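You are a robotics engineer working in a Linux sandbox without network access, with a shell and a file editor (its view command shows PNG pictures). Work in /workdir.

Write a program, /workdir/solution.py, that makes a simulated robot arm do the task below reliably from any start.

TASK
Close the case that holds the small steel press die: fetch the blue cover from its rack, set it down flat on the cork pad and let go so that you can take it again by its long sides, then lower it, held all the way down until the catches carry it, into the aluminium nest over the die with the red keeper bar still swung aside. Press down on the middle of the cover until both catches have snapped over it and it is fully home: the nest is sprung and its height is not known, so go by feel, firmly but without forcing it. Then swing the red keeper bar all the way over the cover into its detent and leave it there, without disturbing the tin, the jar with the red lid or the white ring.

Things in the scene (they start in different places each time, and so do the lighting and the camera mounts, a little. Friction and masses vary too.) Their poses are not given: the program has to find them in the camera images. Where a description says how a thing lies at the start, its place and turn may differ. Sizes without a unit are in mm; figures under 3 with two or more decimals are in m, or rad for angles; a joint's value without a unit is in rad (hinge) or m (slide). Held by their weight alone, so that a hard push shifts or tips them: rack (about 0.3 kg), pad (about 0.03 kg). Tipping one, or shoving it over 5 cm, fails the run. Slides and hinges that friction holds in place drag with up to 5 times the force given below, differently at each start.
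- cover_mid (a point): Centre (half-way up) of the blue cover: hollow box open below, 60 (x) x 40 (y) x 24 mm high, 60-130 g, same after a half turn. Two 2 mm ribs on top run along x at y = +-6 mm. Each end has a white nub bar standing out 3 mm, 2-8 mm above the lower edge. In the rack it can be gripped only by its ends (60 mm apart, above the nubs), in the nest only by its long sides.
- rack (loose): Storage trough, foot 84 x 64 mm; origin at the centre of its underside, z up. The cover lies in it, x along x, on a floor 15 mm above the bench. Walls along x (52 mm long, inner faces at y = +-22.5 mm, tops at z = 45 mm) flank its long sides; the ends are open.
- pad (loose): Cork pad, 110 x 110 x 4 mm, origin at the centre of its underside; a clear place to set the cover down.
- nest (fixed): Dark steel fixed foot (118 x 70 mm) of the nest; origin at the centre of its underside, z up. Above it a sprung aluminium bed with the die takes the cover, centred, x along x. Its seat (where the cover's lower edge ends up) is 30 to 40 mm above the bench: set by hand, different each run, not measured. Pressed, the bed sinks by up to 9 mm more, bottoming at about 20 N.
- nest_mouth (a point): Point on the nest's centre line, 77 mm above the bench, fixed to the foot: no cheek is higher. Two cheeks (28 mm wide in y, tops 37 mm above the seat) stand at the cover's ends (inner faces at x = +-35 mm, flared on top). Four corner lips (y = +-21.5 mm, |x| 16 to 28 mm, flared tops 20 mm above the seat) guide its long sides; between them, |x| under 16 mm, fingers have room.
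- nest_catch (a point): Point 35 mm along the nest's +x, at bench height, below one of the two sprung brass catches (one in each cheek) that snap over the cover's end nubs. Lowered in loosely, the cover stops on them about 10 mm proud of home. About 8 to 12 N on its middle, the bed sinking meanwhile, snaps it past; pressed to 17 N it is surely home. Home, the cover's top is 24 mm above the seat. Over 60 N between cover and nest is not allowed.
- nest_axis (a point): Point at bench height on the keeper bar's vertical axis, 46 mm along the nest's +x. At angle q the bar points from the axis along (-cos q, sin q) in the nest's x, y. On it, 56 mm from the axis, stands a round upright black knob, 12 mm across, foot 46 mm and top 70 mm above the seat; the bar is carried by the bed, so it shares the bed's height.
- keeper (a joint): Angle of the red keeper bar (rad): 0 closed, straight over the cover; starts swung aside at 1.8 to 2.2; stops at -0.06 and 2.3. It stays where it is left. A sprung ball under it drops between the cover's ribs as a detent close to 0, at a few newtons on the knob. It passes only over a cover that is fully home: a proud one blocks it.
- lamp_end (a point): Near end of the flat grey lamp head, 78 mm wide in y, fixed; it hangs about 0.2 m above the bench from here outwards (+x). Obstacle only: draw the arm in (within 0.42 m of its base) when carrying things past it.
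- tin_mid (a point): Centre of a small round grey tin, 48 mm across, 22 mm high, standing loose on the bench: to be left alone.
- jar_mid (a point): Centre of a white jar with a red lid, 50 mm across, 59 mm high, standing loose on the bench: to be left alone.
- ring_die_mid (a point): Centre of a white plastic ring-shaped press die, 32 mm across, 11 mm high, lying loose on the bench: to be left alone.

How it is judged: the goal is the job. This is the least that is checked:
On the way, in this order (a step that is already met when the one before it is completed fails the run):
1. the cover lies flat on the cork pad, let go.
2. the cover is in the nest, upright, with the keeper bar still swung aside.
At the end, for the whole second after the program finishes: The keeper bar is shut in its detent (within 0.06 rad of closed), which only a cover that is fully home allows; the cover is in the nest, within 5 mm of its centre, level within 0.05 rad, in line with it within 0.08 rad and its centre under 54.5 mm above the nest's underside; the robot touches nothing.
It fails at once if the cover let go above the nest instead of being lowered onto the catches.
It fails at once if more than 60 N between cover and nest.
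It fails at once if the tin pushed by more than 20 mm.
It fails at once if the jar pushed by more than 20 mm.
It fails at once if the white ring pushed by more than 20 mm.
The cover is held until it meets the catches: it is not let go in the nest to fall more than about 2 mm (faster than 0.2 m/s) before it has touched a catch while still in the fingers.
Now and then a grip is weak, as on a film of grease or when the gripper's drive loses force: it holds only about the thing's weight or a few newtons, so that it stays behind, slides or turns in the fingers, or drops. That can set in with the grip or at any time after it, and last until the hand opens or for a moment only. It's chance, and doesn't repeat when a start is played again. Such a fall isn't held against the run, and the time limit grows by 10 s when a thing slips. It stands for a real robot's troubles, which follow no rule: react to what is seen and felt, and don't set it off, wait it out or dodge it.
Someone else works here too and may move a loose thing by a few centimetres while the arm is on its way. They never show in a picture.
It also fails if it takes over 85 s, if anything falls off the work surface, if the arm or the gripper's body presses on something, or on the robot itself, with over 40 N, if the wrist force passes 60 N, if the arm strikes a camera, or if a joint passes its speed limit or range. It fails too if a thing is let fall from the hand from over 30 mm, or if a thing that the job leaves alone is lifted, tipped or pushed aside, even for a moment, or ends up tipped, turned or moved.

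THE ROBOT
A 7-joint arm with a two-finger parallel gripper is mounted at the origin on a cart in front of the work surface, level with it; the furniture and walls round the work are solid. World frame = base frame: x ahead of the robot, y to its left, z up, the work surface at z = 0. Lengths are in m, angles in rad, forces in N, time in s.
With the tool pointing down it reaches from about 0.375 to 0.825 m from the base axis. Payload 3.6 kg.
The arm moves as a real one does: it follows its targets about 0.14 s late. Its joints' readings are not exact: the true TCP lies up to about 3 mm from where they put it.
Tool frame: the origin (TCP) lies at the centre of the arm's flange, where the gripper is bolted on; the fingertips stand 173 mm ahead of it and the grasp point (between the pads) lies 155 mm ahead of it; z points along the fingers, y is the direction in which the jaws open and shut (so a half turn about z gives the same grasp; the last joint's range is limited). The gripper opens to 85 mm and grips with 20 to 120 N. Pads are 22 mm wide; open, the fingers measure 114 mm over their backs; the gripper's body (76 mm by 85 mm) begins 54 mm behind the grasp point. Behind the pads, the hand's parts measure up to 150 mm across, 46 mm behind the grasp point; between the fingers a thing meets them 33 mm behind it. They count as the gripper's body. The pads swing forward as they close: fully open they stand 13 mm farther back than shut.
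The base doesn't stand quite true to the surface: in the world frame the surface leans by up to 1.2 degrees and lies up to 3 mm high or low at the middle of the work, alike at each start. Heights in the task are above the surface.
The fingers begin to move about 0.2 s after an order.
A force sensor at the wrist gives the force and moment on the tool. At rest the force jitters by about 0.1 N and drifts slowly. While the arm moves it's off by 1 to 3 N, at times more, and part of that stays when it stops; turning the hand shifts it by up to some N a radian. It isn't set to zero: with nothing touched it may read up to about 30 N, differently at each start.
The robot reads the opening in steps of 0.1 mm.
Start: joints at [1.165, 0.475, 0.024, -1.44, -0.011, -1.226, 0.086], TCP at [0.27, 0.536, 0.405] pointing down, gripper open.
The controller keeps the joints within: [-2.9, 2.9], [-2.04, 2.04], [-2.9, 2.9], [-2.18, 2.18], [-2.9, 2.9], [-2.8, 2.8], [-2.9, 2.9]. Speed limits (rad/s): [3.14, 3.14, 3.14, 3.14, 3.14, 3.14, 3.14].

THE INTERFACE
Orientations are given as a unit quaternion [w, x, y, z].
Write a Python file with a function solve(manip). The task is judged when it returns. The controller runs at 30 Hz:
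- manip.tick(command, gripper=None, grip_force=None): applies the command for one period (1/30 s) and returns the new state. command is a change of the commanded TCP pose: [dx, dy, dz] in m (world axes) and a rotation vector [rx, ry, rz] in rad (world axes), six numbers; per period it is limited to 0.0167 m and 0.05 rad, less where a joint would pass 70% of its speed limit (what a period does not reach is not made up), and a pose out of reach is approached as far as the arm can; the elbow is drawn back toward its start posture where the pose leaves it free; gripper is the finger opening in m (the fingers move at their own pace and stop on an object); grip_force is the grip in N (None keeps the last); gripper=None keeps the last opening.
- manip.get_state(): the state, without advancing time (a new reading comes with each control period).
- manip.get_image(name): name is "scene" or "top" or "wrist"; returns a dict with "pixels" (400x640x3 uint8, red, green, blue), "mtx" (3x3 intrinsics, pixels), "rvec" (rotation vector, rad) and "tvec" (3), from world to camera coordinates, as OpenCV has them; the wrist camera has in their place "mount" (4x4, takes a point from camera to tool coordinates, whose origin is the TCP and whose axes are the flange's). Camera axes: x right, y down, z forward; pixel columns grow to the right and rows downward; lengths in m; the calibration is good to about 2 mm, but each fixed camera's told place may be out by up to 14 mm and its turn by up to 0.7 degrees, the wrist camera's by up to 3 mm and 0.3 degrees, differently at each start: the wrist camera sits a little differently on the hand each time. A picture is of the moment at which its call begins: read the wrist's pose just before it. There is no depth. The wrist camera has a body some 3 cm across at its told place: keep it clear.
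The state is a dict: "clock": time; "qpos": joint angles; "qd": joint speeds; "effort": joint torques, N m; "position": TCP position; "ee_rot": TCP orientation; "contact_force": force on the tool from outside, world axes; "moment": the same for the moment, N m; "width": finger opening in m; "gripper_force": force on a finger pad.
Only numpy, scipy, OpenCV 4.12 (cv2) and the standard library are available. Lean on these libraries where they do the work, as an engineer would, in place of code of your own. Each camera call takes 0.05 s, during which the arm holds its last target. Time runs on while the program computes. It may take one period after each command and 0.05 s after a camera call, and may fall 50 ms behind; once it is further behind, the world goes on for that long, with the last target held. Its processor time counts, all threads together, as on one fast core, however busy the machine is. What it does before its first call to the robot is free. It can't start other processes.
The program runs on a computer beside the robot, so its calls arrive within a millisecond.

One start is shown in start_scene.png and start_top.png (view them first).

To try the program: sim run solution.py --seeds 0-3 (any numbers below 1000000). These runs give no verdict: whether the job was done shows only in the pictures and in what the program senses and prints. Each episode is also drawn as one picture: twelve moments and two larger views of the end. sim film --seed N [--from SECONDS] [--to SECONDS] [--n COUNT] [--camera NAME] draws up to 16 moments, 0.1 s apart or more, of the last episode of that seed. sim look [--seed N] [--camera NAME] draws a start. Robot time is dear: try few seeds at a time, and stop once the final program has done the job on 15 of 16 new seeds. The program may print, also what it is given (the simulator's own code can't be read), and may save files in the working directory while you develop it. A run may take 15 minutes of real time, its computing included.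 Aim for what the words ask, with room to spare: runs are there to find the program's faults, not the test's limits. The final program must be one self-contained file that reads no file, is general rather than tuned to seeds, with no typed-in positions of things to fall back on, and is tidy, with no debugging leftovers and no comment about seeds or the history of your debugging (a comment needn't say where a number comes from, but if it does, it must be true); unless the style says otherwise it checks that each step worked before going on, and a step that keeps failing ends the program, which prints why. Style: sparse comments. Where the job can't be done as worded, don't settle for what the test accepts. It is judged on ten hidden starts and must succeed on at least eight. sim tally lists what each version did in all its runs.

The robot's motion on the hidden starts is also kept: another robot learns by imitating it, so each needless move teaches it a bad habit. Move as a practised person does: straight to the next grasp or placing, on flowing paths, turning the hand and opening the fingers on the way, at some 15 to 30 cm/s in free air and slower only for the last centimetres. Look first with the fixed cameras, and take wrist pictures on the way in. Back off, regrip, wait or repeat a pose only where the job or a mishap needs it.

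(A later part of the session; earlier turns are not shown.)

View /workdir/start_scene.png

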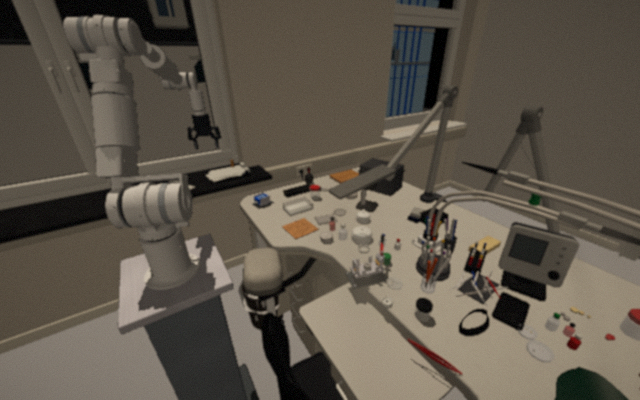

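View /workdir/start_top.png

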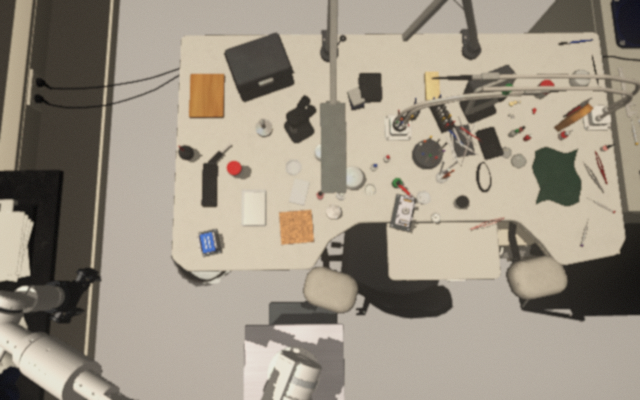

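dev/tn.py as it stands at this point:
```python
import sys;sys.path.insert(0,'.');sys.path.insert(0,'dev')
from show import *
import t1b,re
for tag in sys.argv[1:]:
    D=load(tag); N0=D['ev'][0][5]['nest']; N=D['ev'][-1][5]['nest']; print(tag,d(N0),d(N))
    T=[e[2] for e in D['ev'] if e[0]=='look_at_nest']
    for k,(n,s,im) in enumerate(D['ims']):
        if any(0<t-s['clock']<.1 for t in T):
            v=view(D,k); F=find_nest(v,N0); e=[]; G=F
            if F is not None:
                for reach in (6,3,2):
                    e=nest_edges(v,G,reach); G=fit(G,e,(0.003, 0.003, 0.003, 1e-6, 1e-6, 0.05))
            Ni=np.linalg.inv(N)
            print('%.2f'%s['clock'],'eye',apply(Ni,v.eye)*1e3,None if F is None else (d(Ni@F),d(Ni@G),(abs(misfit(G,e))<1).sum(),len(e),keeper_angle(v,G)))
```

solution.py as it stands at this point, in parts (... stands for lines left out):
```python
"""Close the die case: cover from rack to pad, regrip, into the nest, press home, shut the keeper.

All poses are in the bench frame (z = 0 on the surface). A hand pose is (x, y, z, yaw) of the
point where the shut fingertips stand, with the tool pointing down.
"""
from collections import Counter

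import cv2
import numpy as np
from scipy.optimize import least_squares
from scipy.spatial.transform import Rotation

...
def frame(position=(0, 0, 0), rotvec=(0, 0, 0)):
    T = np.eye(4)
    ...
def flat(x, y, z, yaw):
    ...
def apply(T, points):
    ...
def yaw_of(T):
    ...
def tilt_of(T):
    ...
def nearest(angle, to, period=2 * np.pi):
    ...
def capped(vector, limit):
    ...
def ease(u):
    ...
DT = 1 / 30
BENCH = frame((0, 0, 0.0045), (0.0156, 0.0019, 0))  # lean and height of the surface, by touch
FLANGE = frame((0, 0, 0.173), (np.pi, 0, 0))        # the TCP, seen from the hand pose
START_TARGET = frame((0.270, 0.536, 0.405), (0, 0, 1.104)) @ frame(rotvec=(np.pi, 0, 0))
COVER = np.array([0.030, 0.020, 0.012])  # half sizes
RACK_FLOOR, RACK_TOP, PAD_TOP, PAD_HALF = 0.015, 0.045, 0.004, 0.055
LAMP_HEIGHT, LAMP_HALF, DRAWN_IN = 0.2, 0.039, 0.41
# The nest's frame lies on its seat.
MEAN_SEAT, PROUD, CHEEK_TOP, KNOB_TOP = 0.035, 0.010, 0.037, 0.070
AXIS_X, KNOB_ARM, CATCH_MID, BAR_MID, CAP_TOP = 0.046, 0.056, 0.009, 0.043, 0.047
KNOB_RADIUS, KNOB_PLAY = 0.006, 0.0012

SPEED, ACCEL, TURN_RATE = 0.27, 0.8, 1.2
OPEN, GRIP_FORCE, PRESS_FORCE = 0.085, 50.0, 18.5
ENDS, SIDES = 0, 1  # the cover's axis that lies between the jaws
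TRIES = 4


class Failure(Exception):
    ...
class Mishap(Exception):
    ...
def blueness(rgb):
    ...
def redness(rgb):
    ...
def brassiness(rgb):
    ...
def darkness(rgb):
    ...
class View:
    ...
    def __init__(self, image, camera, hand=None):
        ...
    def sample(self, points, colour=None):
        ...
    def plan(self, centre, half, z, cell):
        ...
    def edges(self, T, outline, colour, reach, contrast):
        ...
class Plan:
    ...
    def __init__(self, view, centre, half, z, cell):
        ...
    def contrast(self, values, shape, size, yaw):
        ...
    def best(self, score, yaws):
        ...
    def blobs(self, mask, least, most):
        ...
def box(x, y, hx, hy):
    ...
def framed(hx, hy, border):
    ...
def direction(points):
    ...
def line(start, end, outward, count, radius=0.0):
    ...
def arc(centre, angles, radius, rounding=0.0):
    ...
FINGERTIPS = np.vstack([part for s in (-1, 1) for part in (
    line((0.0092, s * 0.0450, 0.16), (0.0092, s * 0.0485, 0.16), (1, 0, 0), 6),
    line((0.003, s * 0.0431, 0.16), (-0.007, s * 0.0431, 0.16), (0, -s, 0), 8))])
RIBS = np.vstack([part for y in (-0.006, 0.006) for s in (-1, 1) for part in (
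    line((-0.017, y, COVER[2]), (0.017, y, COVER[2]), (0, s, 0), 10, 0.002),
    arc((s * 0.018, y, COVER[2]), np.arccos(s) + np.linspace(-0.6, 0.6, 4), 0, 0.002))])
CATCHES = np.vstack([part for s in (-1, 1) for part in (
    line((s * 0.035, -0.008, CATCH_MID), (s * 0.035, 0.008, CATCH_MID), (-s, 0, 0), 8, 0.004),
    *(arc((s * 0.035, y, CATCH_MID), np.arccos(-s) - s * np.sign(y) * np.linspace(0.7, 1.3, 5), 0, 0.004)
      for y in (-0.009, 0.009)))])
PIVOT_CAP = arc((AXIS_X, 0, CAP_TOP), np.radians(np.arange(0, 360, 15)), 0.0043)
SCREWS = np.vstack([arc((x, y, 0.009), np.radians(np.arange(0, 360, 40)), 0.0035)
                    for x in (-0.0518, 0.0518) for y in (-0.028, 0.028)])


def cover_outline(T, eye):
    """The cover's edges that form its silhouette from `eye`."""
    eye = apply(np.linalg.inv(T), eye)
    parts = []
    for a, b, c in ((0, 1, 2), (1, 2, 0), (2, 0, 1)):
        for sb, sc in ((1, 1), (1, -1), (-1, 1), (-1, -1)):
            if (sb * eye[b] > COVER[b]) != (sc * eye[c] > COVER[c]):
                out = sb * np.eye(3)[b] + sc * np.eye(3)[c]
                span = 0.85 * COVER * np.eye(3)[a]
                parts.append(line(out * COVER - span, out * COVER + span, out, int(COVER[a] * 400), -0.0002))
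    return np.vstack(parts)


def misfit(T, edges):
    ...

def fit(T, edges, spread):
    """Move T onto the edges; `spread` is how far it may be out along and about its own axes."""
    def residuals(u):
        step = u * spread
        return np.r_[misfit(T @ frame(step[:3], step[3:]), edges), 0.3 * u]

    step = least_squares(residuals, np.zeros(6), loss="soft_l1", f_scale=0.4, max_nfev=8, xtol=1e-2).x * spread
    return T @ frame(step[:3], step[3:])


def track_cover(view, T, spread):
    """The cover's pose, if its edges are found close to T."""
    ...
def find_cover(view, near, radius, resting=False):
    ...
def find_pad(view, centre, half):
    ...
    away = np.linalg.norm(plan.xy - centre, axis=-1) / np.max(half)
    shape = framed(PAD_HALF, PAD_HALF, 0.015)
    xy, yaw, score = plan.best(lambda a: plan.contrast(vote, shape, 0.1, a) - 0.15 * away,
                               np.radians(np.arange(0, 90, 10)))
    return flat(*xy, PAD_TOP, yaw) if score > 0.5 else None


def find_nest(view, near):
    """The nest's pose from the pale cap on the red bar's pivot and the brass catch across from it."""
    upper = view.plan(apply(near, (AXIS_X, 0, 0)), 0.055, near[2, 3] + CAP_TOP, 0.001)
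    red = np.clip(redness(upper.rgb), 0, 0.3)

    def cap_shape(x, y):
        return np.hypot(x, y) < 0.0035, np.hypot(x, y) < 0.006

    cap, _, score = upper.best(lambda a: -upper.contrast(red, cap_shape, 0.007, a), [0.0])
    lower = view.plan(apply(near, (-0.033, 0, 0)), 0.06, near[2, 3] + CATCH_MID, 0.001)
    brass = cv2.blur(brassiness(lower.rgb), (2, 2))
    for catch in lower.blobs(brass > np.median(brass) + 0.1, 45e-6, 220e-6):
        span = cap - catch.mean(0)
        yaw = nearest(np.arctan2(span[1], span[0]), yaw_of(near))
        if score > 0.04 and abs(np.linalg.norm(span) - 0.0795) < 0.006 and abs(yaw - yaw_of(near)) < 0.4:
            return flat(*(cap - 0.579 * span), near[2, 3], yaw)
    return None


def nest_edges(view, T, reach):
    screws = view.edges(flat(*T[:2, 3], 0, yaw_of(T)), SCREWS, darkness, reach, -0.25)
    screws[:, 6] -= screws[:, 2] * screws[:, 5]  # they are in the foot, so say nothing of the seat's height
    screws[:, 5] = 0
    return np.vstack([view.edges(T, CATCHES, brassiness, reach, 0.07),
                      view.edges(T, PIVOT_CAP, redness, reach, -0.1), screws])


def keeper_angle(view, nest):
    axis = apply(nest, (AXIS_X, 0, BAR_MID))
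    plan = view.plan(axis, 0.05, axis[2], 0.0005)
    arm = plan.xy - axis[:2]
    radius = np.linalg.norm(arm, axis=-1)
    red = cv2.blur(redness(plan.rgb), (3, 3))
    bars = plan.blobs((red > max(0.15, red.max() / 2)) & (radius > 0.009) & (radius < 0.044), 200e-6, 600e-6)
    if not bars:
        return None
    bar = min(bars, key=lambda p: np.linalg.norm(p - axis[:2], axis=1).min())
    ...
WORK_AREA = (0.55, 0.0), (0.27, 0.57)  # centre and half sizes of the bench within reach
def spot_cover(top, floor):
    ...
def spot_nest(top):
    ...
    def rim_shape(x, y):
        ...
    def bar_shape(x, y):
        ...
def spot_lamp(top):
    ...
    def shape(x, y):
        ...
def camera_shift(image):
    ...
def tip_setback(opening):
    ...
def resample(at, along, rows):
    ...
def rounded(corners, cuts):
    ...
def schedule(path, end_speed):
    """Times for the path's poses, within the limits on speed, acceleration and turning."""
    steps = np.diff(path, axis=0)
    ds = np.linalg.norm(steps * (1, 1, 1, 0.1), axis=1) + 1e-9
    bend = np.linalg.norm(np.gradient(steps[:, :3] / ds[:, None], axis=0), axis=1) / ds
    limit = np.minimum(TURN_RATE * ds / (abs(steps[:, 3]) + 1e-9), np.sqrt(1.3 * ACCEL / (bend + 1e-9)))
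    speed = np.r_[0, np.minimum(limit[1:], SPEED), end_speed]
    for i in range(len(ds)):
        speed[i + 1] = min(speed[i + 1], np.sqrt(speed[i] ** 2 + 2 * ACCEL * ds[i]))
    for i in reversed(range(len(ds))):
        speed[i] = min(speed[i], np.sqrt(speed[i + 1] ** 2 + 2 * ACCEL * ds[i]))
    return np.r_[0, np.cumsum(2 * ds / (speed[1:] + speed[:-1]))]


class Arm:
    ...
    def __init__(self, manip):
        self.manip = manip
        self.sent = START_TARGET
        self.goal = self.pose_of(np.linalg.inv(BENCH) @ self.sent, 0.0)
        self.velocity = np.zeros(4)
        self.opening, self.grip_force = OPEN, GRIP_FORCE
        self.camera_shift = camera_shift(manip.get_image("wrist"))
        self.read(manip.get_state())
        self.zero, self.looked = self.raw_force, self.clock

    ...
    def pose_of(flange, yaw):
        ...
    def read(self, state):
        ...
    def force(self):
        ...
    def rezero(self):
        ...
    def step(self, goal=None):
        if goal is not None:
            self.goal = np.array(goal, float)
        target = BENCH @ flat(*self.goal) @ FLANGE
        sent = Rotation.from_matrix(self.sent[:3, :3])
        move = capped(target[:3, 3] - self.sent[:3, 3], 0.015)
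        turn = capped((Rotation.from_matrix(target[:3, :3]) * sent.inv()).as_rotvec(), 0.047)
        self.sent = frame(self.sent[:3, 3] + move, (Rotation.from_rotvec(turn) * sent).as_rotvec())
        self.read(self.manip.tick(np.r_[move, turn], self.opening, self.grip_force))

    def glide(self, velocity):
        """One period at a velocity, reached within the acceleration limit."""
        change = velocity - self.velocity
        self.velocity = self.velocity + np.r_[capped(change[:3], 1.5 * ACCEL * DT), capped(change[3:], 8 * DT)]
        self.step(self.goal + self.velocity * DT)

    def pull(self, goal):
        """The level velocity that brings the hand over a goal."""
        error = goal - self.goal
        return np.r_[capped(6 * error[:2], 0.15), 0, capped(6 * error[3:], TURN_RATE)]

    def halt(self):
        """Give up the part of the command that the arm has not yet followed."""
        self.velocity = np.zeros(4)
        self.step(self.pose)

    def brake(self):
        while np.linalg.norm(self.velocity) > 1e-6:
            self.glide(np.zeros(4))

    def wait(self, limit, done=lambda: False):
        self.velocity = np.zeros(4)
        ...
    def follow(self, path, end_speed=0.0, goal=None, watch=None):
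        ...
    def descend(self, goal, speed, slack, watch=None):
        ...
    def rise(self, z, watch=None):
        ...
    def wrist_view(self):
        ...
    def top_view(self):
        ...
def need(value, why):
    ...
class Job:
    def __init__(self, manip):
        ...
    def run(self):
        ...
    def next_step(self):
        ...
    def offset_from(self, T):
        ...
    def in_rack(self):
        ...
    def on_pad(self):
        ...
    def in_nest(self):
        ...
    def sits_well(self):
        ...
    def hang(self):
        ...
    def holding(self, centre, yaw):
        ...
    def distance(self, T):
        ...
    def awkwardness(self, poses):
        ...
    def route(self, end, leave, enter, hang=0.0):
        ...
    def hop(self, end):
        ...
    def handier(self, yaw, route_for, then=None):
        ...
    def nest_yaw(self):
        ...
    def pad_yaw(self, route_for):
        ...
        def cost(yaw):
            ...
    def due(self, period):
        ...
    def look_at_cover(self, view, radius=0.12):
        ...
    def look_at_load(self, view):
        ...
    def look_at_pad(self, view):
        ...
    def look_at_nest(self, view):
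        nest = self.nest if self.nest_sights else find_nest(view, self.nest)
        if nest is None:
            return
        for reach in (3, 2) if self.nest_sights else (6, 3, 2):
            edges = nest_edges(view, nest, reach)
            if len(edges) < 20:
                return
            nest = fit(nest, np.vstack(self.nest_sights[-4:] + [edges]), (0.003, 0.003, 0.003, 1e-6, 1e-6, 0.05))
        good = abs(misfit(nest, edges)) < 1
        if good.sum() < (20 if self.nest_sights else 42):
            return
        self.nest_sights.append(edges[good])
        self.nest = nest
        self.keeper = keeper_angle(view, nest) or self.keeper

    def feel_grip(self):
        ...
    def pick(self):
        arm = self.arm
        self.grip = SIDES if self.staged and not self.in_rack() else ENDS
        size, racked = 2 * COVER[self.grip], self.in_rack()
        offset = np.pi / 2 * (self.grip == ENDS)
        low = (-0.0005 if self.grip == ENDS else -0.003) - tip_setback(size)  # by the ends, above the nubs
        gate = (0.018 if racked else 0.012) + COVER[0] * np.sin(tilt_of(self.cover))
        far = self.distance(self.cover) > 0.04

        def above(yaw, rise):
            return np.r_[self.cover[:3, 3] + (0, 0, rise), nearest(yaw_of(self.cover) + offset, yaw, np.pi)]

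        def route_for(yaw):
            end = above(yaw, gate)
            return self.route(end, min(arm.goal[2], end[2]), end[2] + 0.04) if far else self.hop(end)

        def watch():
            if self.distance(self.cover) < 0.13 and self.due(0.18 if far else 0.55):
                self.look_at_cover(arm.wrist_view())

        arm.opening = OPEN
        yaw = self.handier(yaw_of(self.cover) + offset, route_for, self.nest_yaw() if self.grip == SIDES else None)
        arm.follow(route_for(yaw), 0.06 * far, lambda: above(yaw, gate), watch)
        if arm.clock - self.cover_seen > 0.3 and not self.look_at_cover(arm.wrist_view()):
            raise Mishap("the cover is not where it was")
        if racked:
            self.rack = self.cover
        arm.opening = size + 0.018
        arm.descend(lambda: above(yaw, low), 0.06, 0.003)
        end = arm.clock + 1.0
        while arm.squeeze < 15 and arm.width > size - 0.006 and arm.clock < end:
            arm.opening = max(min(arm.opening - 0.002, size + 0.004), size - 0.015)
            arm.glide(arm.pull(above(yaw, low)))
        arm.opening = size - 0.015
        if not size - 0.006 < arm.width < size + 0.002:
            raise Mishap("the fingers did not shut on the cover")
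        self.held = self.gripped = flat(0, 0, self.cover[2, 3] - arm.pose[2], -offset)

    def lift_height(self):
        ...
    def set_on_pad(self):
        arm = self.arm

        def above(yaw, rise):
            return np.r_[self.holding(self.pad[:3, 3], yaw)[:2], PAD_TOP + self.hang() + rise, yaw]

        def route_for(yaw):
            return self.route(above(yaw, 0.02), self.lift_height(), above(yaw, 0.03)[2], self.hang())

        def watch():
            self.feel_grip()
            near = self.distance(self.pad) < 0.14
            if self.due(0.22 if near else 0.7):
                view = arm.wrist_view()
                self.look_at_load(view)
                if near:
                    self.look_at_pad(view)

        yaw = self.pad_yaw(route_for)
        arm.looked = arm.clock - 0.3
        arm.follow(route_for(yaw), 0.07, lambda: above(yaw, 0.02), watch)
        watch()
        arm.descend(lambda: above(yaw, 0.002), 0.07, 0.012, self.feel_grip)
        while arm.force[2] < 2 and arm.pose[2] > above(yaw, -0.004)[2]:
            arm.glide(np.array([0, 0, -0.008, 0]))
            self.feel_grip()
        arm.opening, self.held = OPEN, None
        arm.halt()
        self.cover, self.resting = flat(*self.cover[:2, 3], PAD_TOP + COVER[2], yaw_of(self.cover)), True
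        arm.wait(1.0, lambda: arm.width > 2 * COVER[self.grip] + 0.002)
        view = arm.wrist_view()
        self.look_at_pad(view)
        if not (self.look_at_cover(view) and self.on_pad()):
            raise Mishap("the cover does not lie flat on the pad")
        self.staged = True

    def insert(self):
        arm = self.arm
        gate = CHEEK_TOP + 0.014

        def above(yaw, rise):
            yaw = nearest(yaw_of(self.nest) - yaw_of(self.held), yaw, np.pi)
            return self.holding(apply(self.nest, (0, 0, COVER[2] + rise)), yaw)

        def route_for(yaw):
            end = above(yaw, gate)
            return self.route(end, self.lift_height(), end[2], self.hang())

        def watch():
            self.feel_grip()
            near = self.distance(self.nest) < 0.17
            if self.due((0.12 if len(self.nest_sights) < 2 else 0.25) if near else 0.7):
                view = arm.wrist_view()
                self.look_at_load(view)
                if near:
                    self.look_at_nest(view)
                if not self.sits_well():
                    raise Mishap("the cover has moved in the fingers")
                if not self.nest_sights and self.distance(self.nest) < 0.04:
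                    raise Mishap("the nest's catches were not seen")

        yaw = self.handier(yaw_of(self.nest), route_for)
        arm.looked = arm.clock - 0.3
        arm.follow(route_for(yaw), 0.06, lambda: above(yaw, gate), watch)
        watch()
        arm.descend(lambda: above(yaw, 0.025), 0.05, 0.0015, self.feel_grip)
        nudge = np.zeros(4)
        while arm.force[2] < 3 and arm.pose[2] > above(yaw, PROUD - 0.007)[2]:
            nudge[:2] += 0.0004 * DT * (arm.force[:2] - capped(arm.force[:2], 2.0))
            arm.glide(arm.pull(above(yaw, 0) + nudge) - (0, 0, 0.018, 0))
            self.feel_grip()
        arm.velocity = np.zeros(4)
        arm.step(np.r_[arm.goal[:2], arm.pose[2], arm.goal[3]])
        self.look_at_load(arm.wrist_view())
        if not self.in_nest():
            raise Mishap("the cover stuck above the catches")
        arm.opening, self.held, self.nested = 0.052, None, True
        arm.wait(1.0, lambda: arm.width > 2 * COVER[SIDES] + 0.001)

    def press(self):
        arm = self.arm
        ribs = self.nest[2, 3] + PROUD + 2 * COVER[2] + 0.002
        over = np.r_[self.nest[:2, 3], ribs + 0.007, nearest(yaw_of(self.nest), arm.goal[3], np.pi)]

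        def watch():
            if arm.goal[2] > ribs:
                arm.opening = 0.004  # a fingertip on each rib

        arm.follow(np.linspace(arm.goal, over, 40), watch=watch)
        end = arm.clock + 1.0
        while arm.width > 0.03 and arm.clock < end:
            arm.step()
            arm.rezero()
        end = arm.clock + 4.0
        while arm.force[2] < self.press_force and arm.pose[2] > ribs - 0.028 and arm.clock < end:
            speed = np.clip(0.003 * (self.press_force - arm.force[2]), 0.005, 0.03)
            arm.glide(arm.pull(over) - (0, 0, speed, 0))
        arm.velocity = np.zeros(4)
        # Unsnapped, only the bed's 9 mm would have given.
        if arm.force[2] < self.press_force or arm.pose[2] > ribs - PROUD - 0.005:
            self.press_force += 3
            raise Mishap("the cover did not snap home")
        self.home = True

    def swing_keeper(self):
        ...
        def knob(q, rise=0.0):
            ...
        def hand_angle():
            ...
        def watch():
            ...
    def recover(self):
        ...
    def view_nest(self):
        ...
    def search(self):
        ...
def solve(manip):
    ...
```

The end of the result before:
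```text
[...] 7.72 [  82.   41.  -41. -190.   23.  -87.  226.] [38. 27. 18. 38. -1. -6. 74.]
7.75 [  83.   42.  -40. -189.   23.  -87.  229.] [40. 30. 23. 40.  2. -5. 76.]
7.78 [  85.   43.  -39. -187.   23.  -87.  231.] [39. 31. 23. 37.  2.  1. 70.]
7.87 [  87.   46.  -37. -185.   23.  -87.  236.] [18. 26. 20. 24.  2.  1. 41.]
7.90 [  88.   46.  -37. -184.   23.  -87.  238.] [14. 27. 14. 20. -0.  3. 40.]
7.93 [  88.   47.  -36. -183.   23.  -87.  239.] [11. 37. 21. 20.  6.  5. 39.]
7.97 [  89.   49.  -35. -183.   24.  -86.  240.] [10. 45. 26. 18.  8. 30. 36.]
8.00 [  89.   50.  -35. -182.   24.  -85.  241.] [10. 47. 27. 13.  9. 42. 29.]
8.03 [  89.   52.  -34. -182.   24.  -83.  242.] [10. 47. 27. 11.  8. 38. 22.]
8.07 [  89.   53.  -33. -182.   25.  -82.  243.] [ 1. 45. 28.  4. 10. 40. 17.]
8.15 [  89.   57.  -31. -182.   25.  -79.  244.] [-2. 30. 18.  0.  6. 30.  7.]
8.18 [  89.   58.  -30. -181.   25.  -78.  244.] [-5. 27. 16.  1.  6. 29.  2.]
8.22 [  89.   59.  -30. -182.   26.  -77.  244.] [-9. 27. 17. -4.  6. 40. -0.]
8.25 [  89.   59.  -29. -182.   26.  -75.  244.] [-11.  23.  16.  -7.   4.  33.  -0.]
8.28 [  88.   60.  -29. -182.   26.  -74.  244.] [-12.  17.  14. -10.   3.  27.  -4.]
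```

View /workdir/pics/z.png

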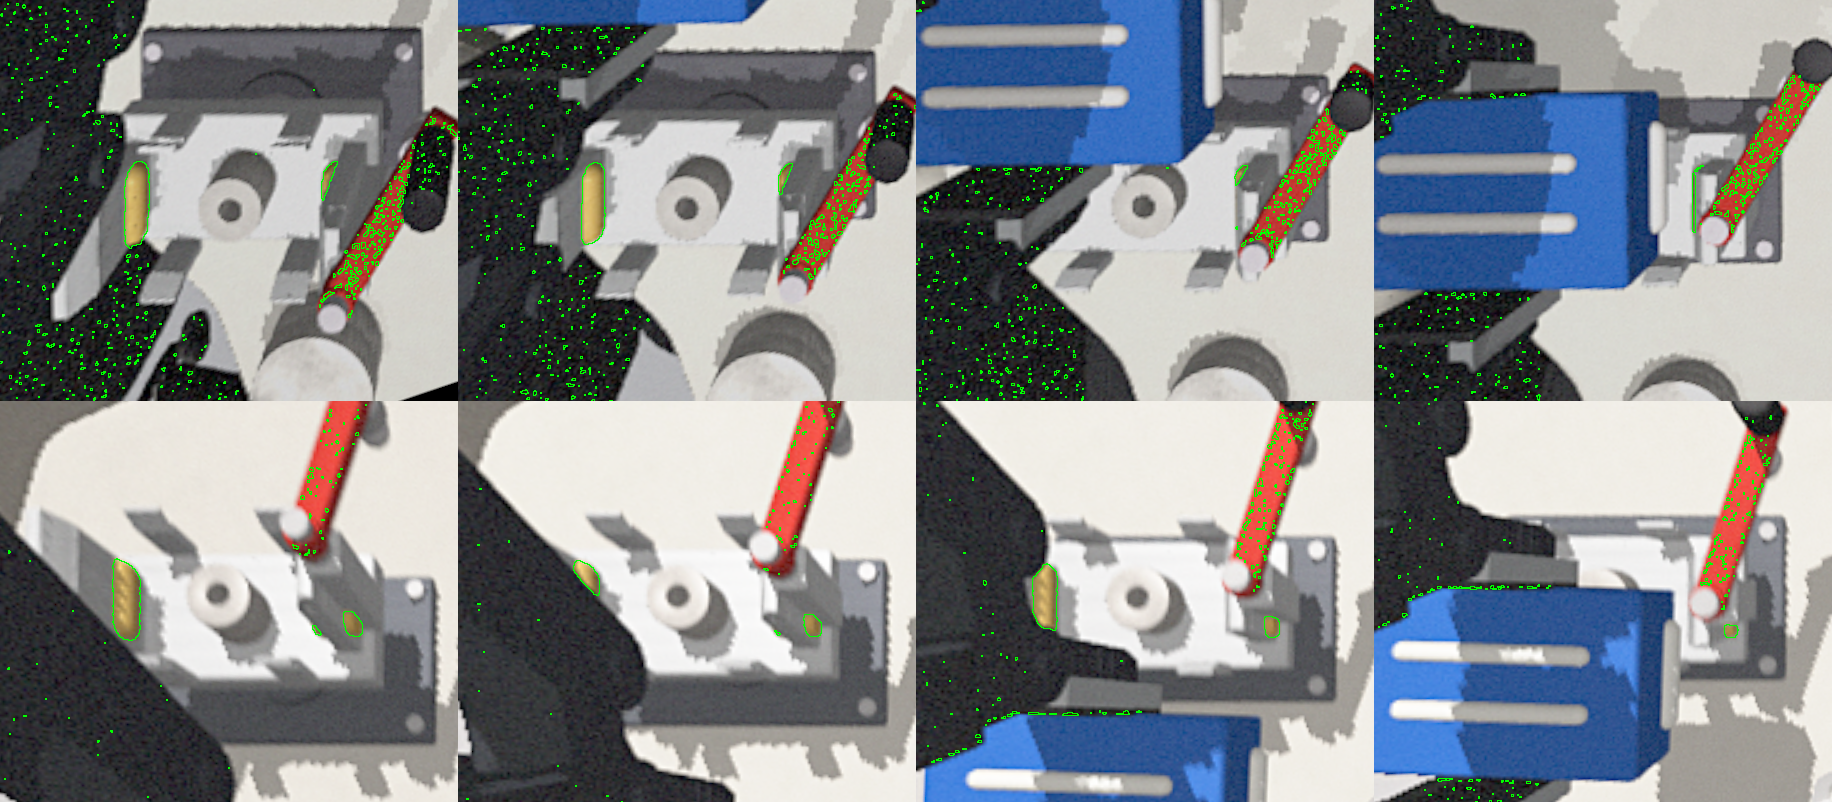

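```bash
cd /workdir; python3 - <<'E'
s=open('solution.py').read()
def rep(a,b,n=1):
    global s
    assert s.count(a)>=1,a
    s=s.replace(a,b)
a=s.index('def find_nest(');b=s.index('def nest_edges')
s=s[:a]+'''def find_nest(view, near):
    """The nest's rough pose: from the pale cap on the bar's pivot, and whichever screws and catches show."""
    plan = view.plan(apply(near, (AXIS_X, 0, 0)), 0.055, near[2, 3] + CAP_TOP, 0.001)
    red = np.clip(redness(plan.rgb), 0, 0.3)

    def cap_shape(x, y):
        return np.hypot(x, y) < 0.0035, np.hypot(x, y) < 0.006

    cap, _, score = plan.best(lambda a: -plan.contrast(red, cap_shape, 0.007, a), [0.0])
    if score < 0.06:
        return None
    seat, yaw = (grid.reshape(-1, 1) for grid in np.meshgrid(MEAN_SEAT + np.linspace(-0.006, 0.006, 7),
                                                             yaw_of(near) + np.linspace(-0.36, 0.36, 37)))
    axis = view.eye[:2] + (cap - view.eye[:2]) * (seat + CAP_TOP - view.eye[2]) / (near[2, 3] + CAP_TOP - view.eye[2])

    def look(points, z, colour):
        """The colour at points of the nest's plan (complex numbers), for every guess."""
        at = axis @ [[1], [1j]] + (points.ravel() - AXIS_X) * np.exp(1j * yaw)
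        return view.sample(np.dstack([at.real, at.imag, z + 0 * at.real]), colour).reshape(-1, *points.shape)

    heads, ring = (SCREW_PLACES @ [1, 1j])[:, None], np.exp(2j * np.pi * np.arange(6) / 6)
    screws = (look(heads + 0.0055 * ring, SCREW_TOP, darkness).mean(-1)
              - look(heads + 0.0015 * ring, SCREW_TOP, darkness).max(-1))
    bars = np.array([[-0.033], [0.033]]) + 1j * np.linspace(-0.01, 0.01, 7)
    catches = (np.median(look(bars, seat + CATCH_MID, brassiness), -1)
               - look(bars * 0.75, seat + CATCH_MID, brassiness).mean(-1))
    score = np.clip(screws / 0.5, 0, 1).sum(1) + np.clip(catches / 0.25, 0, 1).sum(1)
    k = score.argmax()
    return flat(*axis[k], seat[k, 0], yaw[k, 0]) @ flat(-AXIS_X, 0, 0, 0) if score[k] > 1.3 else None


'''+s[b:]
rep('''SCREWS = np.vstack([arc((x, y, 0.009), np.radians(np.arange(0, 360, 40)), 0.0035)
                    for x in (-0.0518, 0.0518) for y in (-0.028, 0.028)])''','''SCREW_PLACES, SCREW_TOP = np.array([(1, 1), (1, -1), (-1, 1), (-1, -1)]) * (0.0518, 0.028), 0.009
SCREWS = np.vstack([arc((x, y, SCREW_TOP), np.radians(np.arange(0, 360, 40)), 0.0035) for x, y in SCREW_PLACES])''')
rep("for reach in (3, 2) if self.nest_sights else (6, 3, 2):","for reach in (3, 2):")
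rep("good.sum() < (20 if self.nest_sights else 42)","good.sum() < (20 if self.nest_sights else 36)")
rep("int(COVER[a] * 400), -0.0002)","int(COVER[a] * 400), -0.0004)")
a=s.index("        target = BENCH @ flat(*self.goal) @ FLANGE");b=s.index("        self.sent = frame(self.sent[:3, 3] + move")
s=s[:a]+'''        target = BENCH @ flat(*(self.goal + self.trim)) @ FLANGE
        sent, (x, y, _) = Rotation.from_matrix(self.sent[:3, :3]), self.sent[:3, 3]
        move = capped(target[:3, 3] - self.sent[:3, 3], 0.012)
        turn = capped((Rotation.from_matrix(target[:3, :3]) * sent.inv()).as_rotvec(), 0.049)
        # The controller drops what would overspeed a joint; the last joint is the first to get there.
        twist = abs(turn[2] - (x * move[1] - y * move[0]) / (x * x + y * y))
        move, turn = (part * min(1.0, 0.056 / (twist + 1e-9)) for part in (move, turn))
'''+s[b:]
rep('''        self.read(self.manip.tick(np.r_[move, turn], self.opening, self.grip_force))
''','''        self.read(self.manip.tick(np.r_[move, turn], self.opening, self.grip_force))
        self.recent.append(self.goal)
        self.take_up_offset()

    def take_up_offset(self):
        """While the hand is free and keeps its place in plan, trim away any lasting error in that place."""
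        level = (1, 1, 0, 1)
        moved = np.ptp(self.recent, axis=0) * level
        if len(self.recent) == self.recent.maxlen and moved.max() < 0.002 and np.linalg.norm(self.force) < 1.5:
            error = (self.pose - self.recent[-4]) * level
            self.trim = self.trim - 0.08 * (error - np.clip(error, -0.0003, 0.0003))
''')
rep('''        self.velocity = np.zeros(4)
        self.opening, self.grip''','''        self.velocity, self.trim, self.recent = np.zeros(4), np.zeros(4), deque(maxlen=14)
        self.opening, self.grip''')
rep("import Counter","import Counter, deque")
rep("SPEED, ACCEL, TURN_RATE = 0.27,","SPEED, ACCEL, TURN_RATE = 0.26,")
rep('''    speed = np.r_[0, np.minimum(limit[1:], SPEED), end_speed]''','''    twist = np.diff(path[:, 3] - np.arctan2(path[:, 1], path[:, 0]))
    limit = np.min([limit, TURN_RATE * ds / (abs(twist) + 1e-9), 0.13 + 0.8 * np.cumsum(ds[::-1])[::-1]], axis=0)
    speed = np.r_[0, np.minimum(limit[1:], SPEED), end_speed]''')
a=s.index("        end = arm.clock + 1.0\n        while arm.squeeze < 15");b=s.index("        if not size - 0.006 < arm.width")
s=s[:a]+'''        arm.opening, end = size - 0.015, arm.clock + 1.0
        while arm.squeeze < 5 and arm.width > size - 0.006 and arm.clock < end:
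            arm.glide(arm.pull(above(yaw, low)))
'''+s[b:]
rep('''        while arm.force[2] < 2 and arm.pose[2] > above(yaw, -0.004)[2]:
            arm.glide(np.array([0, 0, -0.008, 0]))
            self.feel_grip()
        arm.opening, self.held = OPEN, None
        arm.halt()
''','''        while arm.force[2] < 1.8 and arm.pose[2] > above(yaw, -0.004)[2]:
            arm.glide(np.array([0, 0, -0.007, 0]))
            self.feel_grip()
        arm.opening, self.held = OPEN, None
        arm.stop_at(arm.pose[2] + 0.0005)
''')
rep('''        arm.velocity = np.zeros(4)
        arm.step(np.r_[arm.goal[:2], arm.pose[2], arm.goal[3]])
''','''        arm.stop_at(arm.pose[2])
''')
rep('''    def brake(self):''','''    def stop_at(self, z):
        self.velocity = np.zeros(4)
        self.step(np.r_[self.goal[:2], z, self.goal[3]])

    def brake(self):''')
rep("self.due(0.22 if near else 0.7)","self.due(0.25 if near else 1.2)")
rep("if near else 0.7):","if near else 1.2):")
rep("arm.looked = arm.clock - 0.3","arm.looked = arm.clock - 0.85")
rep("(0.12 if len(self.nest_sights) < 2 else 0.25)","(0.25 if self.nest_sights else 0.15)")
open('solution.py','w').write(s)
E
sed -i 's/for reach in (6,3,2)/for reach in (3,2)/' dev/tn.py; python3 dev/tn.py 19234257 19447484 19447353 19447845 19447528 $(grep -o 'rec [0-9]*' out.txt | cut -c5-) | sed 's/array//g;s/np.\(int\|float\)64//g'
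```

```text
19234257 [ 516. -378.   35.  -24.    0.] [ 509.6 -375.    34.3  -28.3    0. ]
0.004 9.68 eye [-69.7  94.1 239.6] None
0.161 9.97 eye [ -1.3  66.7 239.4] (([ 0.4, -0.2, -3.3, -0.3,  0. ]), ([0.1, 0.3, 0.5, 0.1, 0. ]), (73), 74, (2.068536688557037))
0.175 10.25 eye [ 60.2  33.4 224.6] (([ 0.4, -0.4,  6.7,  2. ,  0. ]), ([ 0. , -0.4,  1.9,  0.6,  0. ]), (66), 69, (2.0788528909711292))
19447484 [444. 274.  35. -24.   0.] [436.1 265.5  39.7 -22.4   0. ]
0.170 12.06 eye [ 142.8 -123.9  230.7] (([-0.8, -1.6,  1.3,  0.7,  0. ]), ([-0.6, -0.7,  1.5,  0.1,  0. ]), (56), 58, (1.8919412501005226))
0.179 12.24 eye [127.7 -86.6 232.4] (([ 0. , -2.8,  1.3,  3. ,  0. ]), ([-0.4, -0.7,  1.2,  0.6,  0. ]), (41), 46, (1.8995856066301808))
0.159 12.43 eye [107.9 -39.  231.6] (([-0.2, -2.2,  1.3,  3. ,  0. ]), ([-0.2, -1.7,  1.4,  2.3,  0. ]), (39), 52, (1.9285715705404805))
0.159 12.61 eye [ 89.4   5.2 222.9] (([ 0. ,  3.3, -0.7, -2.8,  0. ]), ([-1.1,  2.5, -2.5, -2.4,  0. ]), (40), 46, (1.8401859675058563))
0.194 13.88 eye [ 23.4  33.6 238.7] (([ 0.2,  0.6, -0.7, -0.5,  0. ]), ([-0.1,  0.1,  0.4,  0. ,  0. ]), (88), 88, (1.8830273525319337))
0.191 13.96 eye [ 23.5  33.3 238.5] (([ 0.2,  0.6, -0.7, -0.5,  0. ]), ([-0.1,  0.1,  0.4, -0. ,  0. ]), (89), 89, (1.882415442073361))
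0.195 14.28 eye [ 26.   31.2 252.8] (([ 0.1, -0.1,  1.3,  0.7,  0. ]), ([0.2, 0.1, 0.8, 0.1, 0. ]), (92), 94, (1.8849185695186366))
0.183 14.59 eye [ 65.6  22.9 256. ] (([ 1. ,  0.3, -0.7, -0.5,  0. ]), ([ 0.5, -0.2,  0.6,  0.1,  0. ]), (54), 55, (1.875169753114148))
19447353 [ 492. -326.   35.  -12.    0.] [ 505.9 -347.6   32.    -6.6    0. ]
0.009 11.21 eye [-50.3 162.5 239.3] None
0.029 11.39 eye [-25.2 123.5 239.2] None
0.147 11.57 eye [  7.1  87.5 238.5] (([-0. ,  0.1, -1. ,  0.4,  0. ]), ([0.1, 0. , 0. , 0.2, 0. ]), (70), 71, (2.0075795467287283))
0.151 11.89 eye [ 56.7  35.  223.8] (([ 0.1, -3. , -3. ,  2.7,  0. ]), ([-0.7, -1.8, -1.5,  1.5,  0. ]), (53), 59, (2.027719797244598))
19447845 [ 508. -362.   35.  -12.    0.] [ 506.6 -348.9   38.3  -14.5    0. ]
0.007 11.66 eye [-57.7 105.  232.3] None
0.106 11.84 eye [-22.   80.8 232.4] (([ 0.1,  0.7, -1.3,  0.2,  0. ]), ([ 0.1,  0.5,  0.4, -0. ,  0. ]), (68), 68, None)
0.163 12.03 eye [ 17.8  51.5 231.6] (([ 0.2, -0. , -5.3, -0.9,  0. ]), ([-0.2, -0.1,  0.1, -0.1,  0. ]), (72), 73, (1.8619530755617144))
19447528 [468. 278.  35. -12.   0.] [473.7 276.5  39.9  -9.2   0. ]
0.172 12.08 eye [  69.8 -143.9  234. ] (([-0.1,  0.6, -0.9, -0.5,  0. ]), ([-0.6, -0.1,  0.1,  0.2,  0. ]), (76), 83, (2.0139366973998643))
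0.178 12.27 eye [  69.9 -102.4  234.4] (([-0.2,  0.6, -2.9,  0.6,  0. ]), ([ 0. , -0.2,  0.3,  0.2,  0. ]), (80), 84, (2.0134945084396416))
0.198 12.58 eye [ 70.9 -10.4 230.2] (([ 1.3,  0.6, -0.9, -0.5,  0. ]), ([ 0.9,  0.2,  0.2, -0. ,  0. ]), (65), 65, (2.002896282261064))
19618564 [436.  22.  35. -24.   0.] [434.4  21.8  41.6 -19.1   0. ]
0.159 11.36 eye [  76.8 -146.1  230. ] (([-0.3, -0.1, -0.6, -0.4,  0. ]), ([-0.2, -0.3,  0.4, -0.1,  0. ]), (75), 77, (2.081977747242994))
0.159 11.54 eye [  74.8 -105.9  230. ] (([ 0.3,  0.2, -0.6, -1.5,  0. ]), ([-0. , -0.1,  0.3,  0.1,  0. ]), (77), 77, (2.0832778980221827))
0.193 11.86 eye [ 70.5 -12.1 231.3] (([ 0.7,  0.4, -0.6, -0.4,  0. ]), ([ 0.3,  0.2, -1.7,  0.3,  0. ]), (62), 64, (2.0872457839849954))
19618810 [436. -30.  35.  12.   0.] [433.3 -26.8  39.5  11.7   0. ]
0.167 12.81 eye [101.2 184.7 228.5] (([ 1.6, -0.6, -2.5, -0.8,  0. ]), ([ 2.2, -0. ,  0.4,  0.3,  0. ]), (60), 62, (2.0322012191723133))
0.137 12.99 eye [ 94.3 138.5 228.7] (([1.6, 1.2, 1.5, 0.3, 0. ]), ([ 1.6, -0.2,  0.4,  0.2,  0. ]), (55), 57, (2.0657683319458067))
0.165 13.18 eye [ 86.3  89.1 228.2] (([ 1.2, -2.2, -0.5,  2.6,  0. ]), ([ 0.9, -0.7,  0.3,  0.4,  0. ]), (48), 48, (2.117145746554706))
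0.159 13.36 eye [ 78.7  43.  222. ] (([ 0.6, -1.5,  1.5,  2.6,  0. ]), ([ 0.4, -0.5,  1.5,  0.2,  0. ]), (45), 48, (2.11781214880894))
0.205 14.62 eye [ 19.8  21.1 236.4] (([ 0.7, -0.4, -4.5,  0.3,  0. ]), ([0. , 0. , 0.1, 0. , 0. ]), (87), 88, (2.118820551804208))
0.207 14.71 eye [ 19.4  20.5 236.2] (([ 0.7, -0.4, -4.5,  0.3,  0. ]), ([-0. ,  0. , -0.3, -0. ,  0. ]), (89), 89, (2.119237328774434))
0.203 15.03 eye [ 20.1  18.8 250.5] (([ 0.1, -0. , -0.5,  0.3,  0. ]), ([-0. ,  0.1,  0.3,  0. ,  0. ]), (91), 92, (2.1195145690170287))
0.175 15.34 eye [ 59.2  22.  251.9] (([ 29.3,  54.8,  -2.5, -11.1,   0. ]), ([ 28.8,  54.6,   4.5, -11.3,   0. ]), (16), 17, (-1.2218032296871542))
19618662 [ 516. -350.   35.  -12.    0.] [ 509.2 -349.7   36.1  -16.9    0. ]
0.006 9.72 eye [-63.3 115.9 235.4] None
0.115 9.90 eye [-26.6  93.7 235.3] (([-1.1,  1.2,  0.9,  0.4,  0. ]), ([0.1, 0.3, 0.1, 0.1, 0. ]), (71), 71, None)
0.173 10.08 eye [ 14.5  65.9 234.6] (([  1. , -11. ,   0.9,  15.3,   0. ]), ([  1. , -10.8,   3.4,  14.7,   0. ]), (34), 42, (2.2567530022521605))
19618360 [464.  10.  35. -24.   0.] [465.   13.3  37.2 -18.2   0. ]
0.134 12.87 eye [  0.2 163.2 233.8] (([ 0.5,  0.5, -2.2, -1.2,  0. ]), ([0.2, 0.1, 0.1, 0. , 0. ]), (68), 70, None)
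0.147 13.05 eye [ 21.  122.  234.1] (([-0. ,  2.1,  1.8, -0. ,  0. ]), ([0. , 0.1, 0.2, 0.1, 0. ]), (68), 70, (2.0519213974916792))
0.139 13.37 eye [ 59.3  50.8 232.4] (([-0.3, -2.1, -0.2,  2.3,  0. ]), ([-0.5, -2.5, -2.4,  2.2,  0. ]), (54), 59, (2.067125957514974))
19662720 [ 528. -370.   35.  -24.    0.] [ 517.8 -375.5   39.9  -25.9    0. ]
0.005 9.69 eye [-75.  105.9 232.1] None
0.022 9.88 eye [-35.3  87.5 232.1] None
0.118 10.06 eye [  9.3  69.2 231.4] (([-0.1, -0.1, -2.9, -0.4,  0. ]), ([0.1, 0.3, 0.8, 0.2, 0. ]), (55), 60, (2.053129546025553))
0.135 10.24 eye [ 50.8  45.2 224.1] (([-1. , -1.3, -4.9,  0.7,  0. ]), ([-0.1, -0.9, -1.2,  0.6,  0. ]), (43), 45, (2.0500469822965837))
19666028 [ 512. -370.   35.  -12.    0.] [ 519.3 -377.2   34.8  -14.7    0. ]
0.011 9.68 eye [-65.  128.  238.8] None
0.061 9.87 eye [-30.3 102.5 238.8] (([-0.3,  1.5, -3.8,  0.4,  0. ]), ([ 0.1,  0.3, -0. ,  0. ,  0. ]), (58), 61, None)
0.156 10.05 eye [  7.8  69.7 238. ] (([ 0.5,  0.2, -1.8, -0.8,  0. ]), ([-0.1, -0.2, -0.2,  0. ,  0. ]), (69), 71, (1.8675958000520203))
```

```bash
cd /workdir; python3 - <<'E'
s=open('solution.py').read()
def rep(a,b,n=1):
    global s
    assert s.count(a)>=1,a
    s=s.replace(a,b)
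rep('''    screws = (look(heads + 0.0055 * ring, SCREW_TOP, darkness).mean(-1)
              - look(heads + 0.0015 * ring, SCREW_TOP, darkness).max(-1))''','''    screws = (np.sort(look(heads + 0.005 * ring, SCREW_TOP, darkness))[..., :3].mean(-1)
              - look(heads + 0.002 * ring, SCREW_TOP, darkness).mean(-1))''')
rep("np.exp(2j * np.pi * np.arange(6) / 6)","np.exp(2j * np.pi * np.arange(8) / 8)")
rep("np.linspace(-0.01, 0.01, 7)","np.linspace(-0.012, 0.012, 9)")
rep('''(np.median(look(bars, seat + CATCH_MID, brassiness), -1)
               - look(bars * 0.75, seat + CATCH_MID, brassiness).mean(-1))''','''(look(bars, seat + CATCH_MID, brassiness).mean(-1)
               - np.maximum(look(bars * 0.75, seat + CATCH_MID, brassiness).mean(-1), 0))''')
rep("np.clip(screws / 0.5, 0, 1).sum(1) + np.clip(catches / 0.25, 0, 1).sum(1)","np.tanh(np.maximum(np.hstack([screws / 0.5, catches / 0.2]), 0)).sum(1)")
rep("score[k] > 1.3","score[k] > 1.1")
rep('''loss="soft_l1", f_scale=0.4, max_nfev=8, xtol=1e-2)''','''loss="soft_l1", f_scale=0.5, max_nfev=15, ftol=1e-3)''')
rep("for reach in (3, 2):","for reach in (3.5, 2):")
open('solution.py','w').write(s)
E
sed -i 's/for reach in (3,2)/for reach in (3.5,2)/' dev/tn.py; python3 dev/tn.py 19234257 19447484 19447353 19447845 19447528 $(grep -o 'rec [0-9]*' out.txt | cut -c5-) | sed 's/array//g;s/np.\(int\|float\)64//g' | grep -v None$
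```

```text
19234257 [ 516. -378.   35.  -24.    0.] [ 509.6 -375.    34.3  -28.3    0. ]
0.161 9.97 eye [ -1.3  66.7 239.4] (([-0.1,  0.5, -1.3, -0.3,  0. ]), ([0.1, 0.3, 0.5, 0.1, 0. ]), (73), 74, (2.068962634633869))
0.175 10.25 eye [ 60.2  33.4 224.6] (([ 0. , -0.3,  2.7,  0.8,  0. ]), ([ 0. , -0.4,  1.9,  0.6,  0. ]), (65), 68, (2.078438982116438))
19447484 [444. 274.  35. -24.   0.] [436.1 265.5  39.7 -22.4   0. ]
0.170 12.06 eye [ 142.8 -123.9  230.7] (([-0.8, -1.6,  1.3,  0.7,  0. ]), ([-0.6, -0.7,  1.5,  0.1,  0. ]), (56), 58, (1.891169521496515))
0.179 12.24 eye [127.7 -86.6 232.4] (([-0. ,  0. ,  1.3, -0.5,  0. ]), ([-0.2, -0.5,  1.5,  0.2,  0. ]), (49), 52, (1.893714953045702))
0.159 12.43 eye [107.9 -39.  231.6] (([-0.3,  0.6,  1.3, -0.5,  0. ]), ([-0.2,  0.3,  1.6,  0.1,  0. ]), (52), 55, (1.888085348784113))
0.159 12.61 eye [ 89.4   5.2 222.9] (([-0. ,  1.4, -0.7, -0.5,  0. ]), ([-0.5,  1.8, -0.3, -1.5,  0. ]), (38), 47, (1.8558972781649556))
0.194 13.88 eye [ 23.4  33.6 238.7] (([-0. , -0. ,  1.3,  0.7,  0. ]), ([-0.1,  0.1,  0.4,  0. ,  0. ]), (88), 88, (1.8821942139535017))
0.191 13.96 eye [ 23.5  33.3 238.5] (([-0. , -0. ,  1.3,  0.7,  0. ]), ([-0.1,  0.1,  0.3,  0. ,  0. ]), (89), 89, (1.8832212738728926))
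0.195 14.28 eye [ 26.   31.2 252.8] (([ 0.5,  0.2, -2.7, -0.5,  0. ]), ([0.2, 0.1, 0.7, 0.1, 0. ]), (92), 94, (1.8843090481949636))
0.183 14.59 eye [ 65.6  22.9 256. ] (([ 0.8,  0.1, -2.7, -0.5,  0. ]), ([ 0.5, -0.2,  1.3,  0.1,  0. ]), (55), 56, (1.875269075187966))
19447353 [ 492. -326.   35.  -12.    0.] [ 505.9 -347.6   32.    -6.6    0. ]
0.147 11.57 eye [  7.1  87.5 238.5] (([-0. ,  0.1, -1. ,  0.4,  0. ]), ([ 0.1,  0. , -0. ,  0.2,  0. ]), (70), 71, (2.006884763695554))
0.151 11.89 eye [ 56.7  35.  223.8] (([ 0.3, -1.3,  1. ,  1.5,  0. ]), ([-0.6, -1.2, -0.6,  1. ,  0. ]), (53), 58, (2.019623883111432))
19447845 [ 508. -362.   35.  -12.    0.] [ 506.6 -348.9   38.3  -14.5    0. ]
0.106 11.84 eye [-22.   80.8 232.4] (([ 0.8, -0.1, -3.3,  0.2,  0. ]), ([ 0.1,  0.5,  0.4, -0. ,  0. ]), (68), 68, None)
0.163 12.03 eye [ 17.8  51.5 231.6] (([-0.7,  3.5,  0.7, -3.2,  0. ]), ([-0.2,  0.1,  0.5, -0.1,  0. ]), (64), 66, (1.860522939465734))
19447528 [468. 278.  35. -12.   0.] [473.7 276.5  39.9  -9.2   0. ]
0.172 12.08 eye [  69.8 -143.9  234. ] (([-0.1, -0.4, -0.9,  0.6,  0. ]), ([-0.5, -0.1,  0.1,  0.3,  0. ]), (76), 83, (2.0137806892800043))
0.178 12.27 eye [  69.9 -102.4  234.4] (([ 0.3, -0.6,  1.1, -0.5,  0. ]), ([ 0. , -0.2,  0.4,  0.2,  0. ]), (80), 83, (2.0137730723129827))
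0.198 12.58 eye [ 70.9 -10.4 230.2] (([ 1.4,  1.5, -0.9, -1.7,  0. ]), ([ 0.9,  0.1,  0.2, -0. ,  0. ]), (64), 66, (2.002943246532615))
19618564 [436.  22.  35. -24.   0.] [434.4  21.8  41.6 -19.1   0. ]
0.159 11.36 eye [  76.8 -146.1  230. ] (([-0.3, -0.1, -0.6, -0.4,  0. ]), ([-0.2, -0.3,  0.3, -0.1,  0. ]), (75), 77, (2.082310625038507))
0.159 11.54 eye [  74.8 -105.9  230. ] (([-0.1,  0.4, -2.6, -0.4,  0. ]), ([-0. , -0.1,  0.3,  0.1,  0. ]), (77), 77, (2.0829849689895443))
0.193 11.86 eye [ 70.5 -12.1 231.3] (([ 0.7,  0.4, -0.6, -0.4,  0. ]), ([ 0.3,  0.2, -1.7,  0.3,  0. ]), (62), 64, (2.088617250042797))
19618810 [436. -30.  35.  12.   0.] [433.3 -26.8  39.5  11.7   0. ]
0.167 12.81 eye [101.2 184.7 228.5] (([ 2.2,  0.5, -0.5,  0.3,  0. ]), ([ 2.2, -0.1,  0.4,  0.3,  0. ]), (57), 62, (2.034153984441918))
0.137 12.99 eye [ 94.3 138.5 228.7] (([ 1.1, -0.3, -0.5,  0.3,  0. ]), ([ 1.6, -0.2,  0.5,  0.3,  0. ]), (56), 57, (2.0654727701949764))
0.165 13.18 eye [ 86.3  89.1 228.2] (([ 1.1, -0.4, -0.5,  0.3,  0. ]), ([ 1. , -0.3,  0.4,  0.1,  0. ]), (50), 55, (2.1095974698713187))
0.159 13.36 eye [ 78.7  43.  222. ] (([-0.1, -1.6, -2.5,  1.5,  0. ]), ([ 0.4,  0.1,  1.8, -0.4,  0. ]), (46), 49, (2.107437589707403))
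0.205 14.62 eye [ 19.8  21.1 236.4] (([ 0.4, -0.2, -2.5,  0.3,  0. ]), ([0. , 0. , 0.1, 0. , 0. ]), (87), 88, (2.1195706537281187))
0.207 14.71 eye [ 19.4  20.5 236.2] (([ 0.7, -0.4, -4.5,  0.3,  0. ]), ([-0. ,  0. , -0.3, -0. ,  0. ]), (89), 89, (2.1189944843022976))
0.203 15.03 eye [ 20.1  18.8 250.5] (([-0.1,  0.2,  1.5,  0.3,  0. ]), ([-0.1,  0.1,  0.3, -0. ,  0. ]), (91), 93, (2.1187175040450335))
19618662 [ 516. -350.   35.  -12.    0.] [ 509.2 -349.7   36.1  -16.9    0. ]
0.115 9.90 eye [-26.6  93.7 235.3] (([-0.3,  0.2, -1.1,  0.4,  0. ]), ([0.1, 0.3, 0.1, 0.1, 0. ]), (71), 71, None)
0.173 10.08 eye [ 14.5  65.9 234.6] (([-0.6,  0.9,  0.9,  0.4,  0. ]), ([-0.1, -0.3, -0.1,  0. ,  0. ]), (73), 75, (2.0010096028414006))
19618360 [464.  10.  35. -24.   0.] [465.   13.3  37.2 -18.2   0. ]
0.134 12.87 eye [  0.2 163.2 233.8] (([ 0.5, -0.5, -2.2, -0. ,  0. ]), ([0.2, 0.1, 0.2, 0.1, 0. ]), (69), 70, None)
0.147 13.05 eye [ 21.  122.  234.1] (([ 0.2, -0.1, -0.2,  1.1,  0. ]), ([0. , 0.1, 0.1, 0.1, 0. ]), (68), 70, (2.052170061803825))
0.139 13.37 eye [ 59.3  50.8 232.4] (([-0.3, -2.1, -0.2,  2.3,  0. ]), ([-0.4, -2.5, -2. ,  2.2,  0. ]), (53), 59, (2.0659536453621836))
19662720 [ 528. -370.   35.  -24.    0.] [ 517.8 -375.5   39.9  -25.9    0. ]
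0.118 10.06 eye [  9.3  69.2 231.4] (([-0.1, -0.1, -2.9, -0.4,  0. ]), ([0.1, 0.3, 0.7, 0.2, 0. ]), (53), 60, (2.053282676114706))
0.135 10.24 eye [ 50.8  45.2 224.1] (([-1. , -3.6, -6.9,  3. ,  0. ]), ([-0.1, -0.9, -1.1,  0.7,  0. ]), (43), 45, (2.0510578265078356))
19666028 [ 512. -370.   35.  -12.    0.] [ 519.3 -377.2   34.8  -14.7    0. ]
0.061 9.87 eye [-30.3 102.5 238.8] (([-0.3,  1.5, -3.8,  0.4,  0. ]), ([0.1, 0.3, 0. , 0. , 0. ]), (58), 61, None)
0.156 10.05 eye [  7.8  69.7 238. ] (([ 0.5, -0.7, -1.8,  0.4,  0. ]), ([-0.1, -0.2, -0.2,  0. ,  0. ]), (70), 72, (1.8676262563789177))
```

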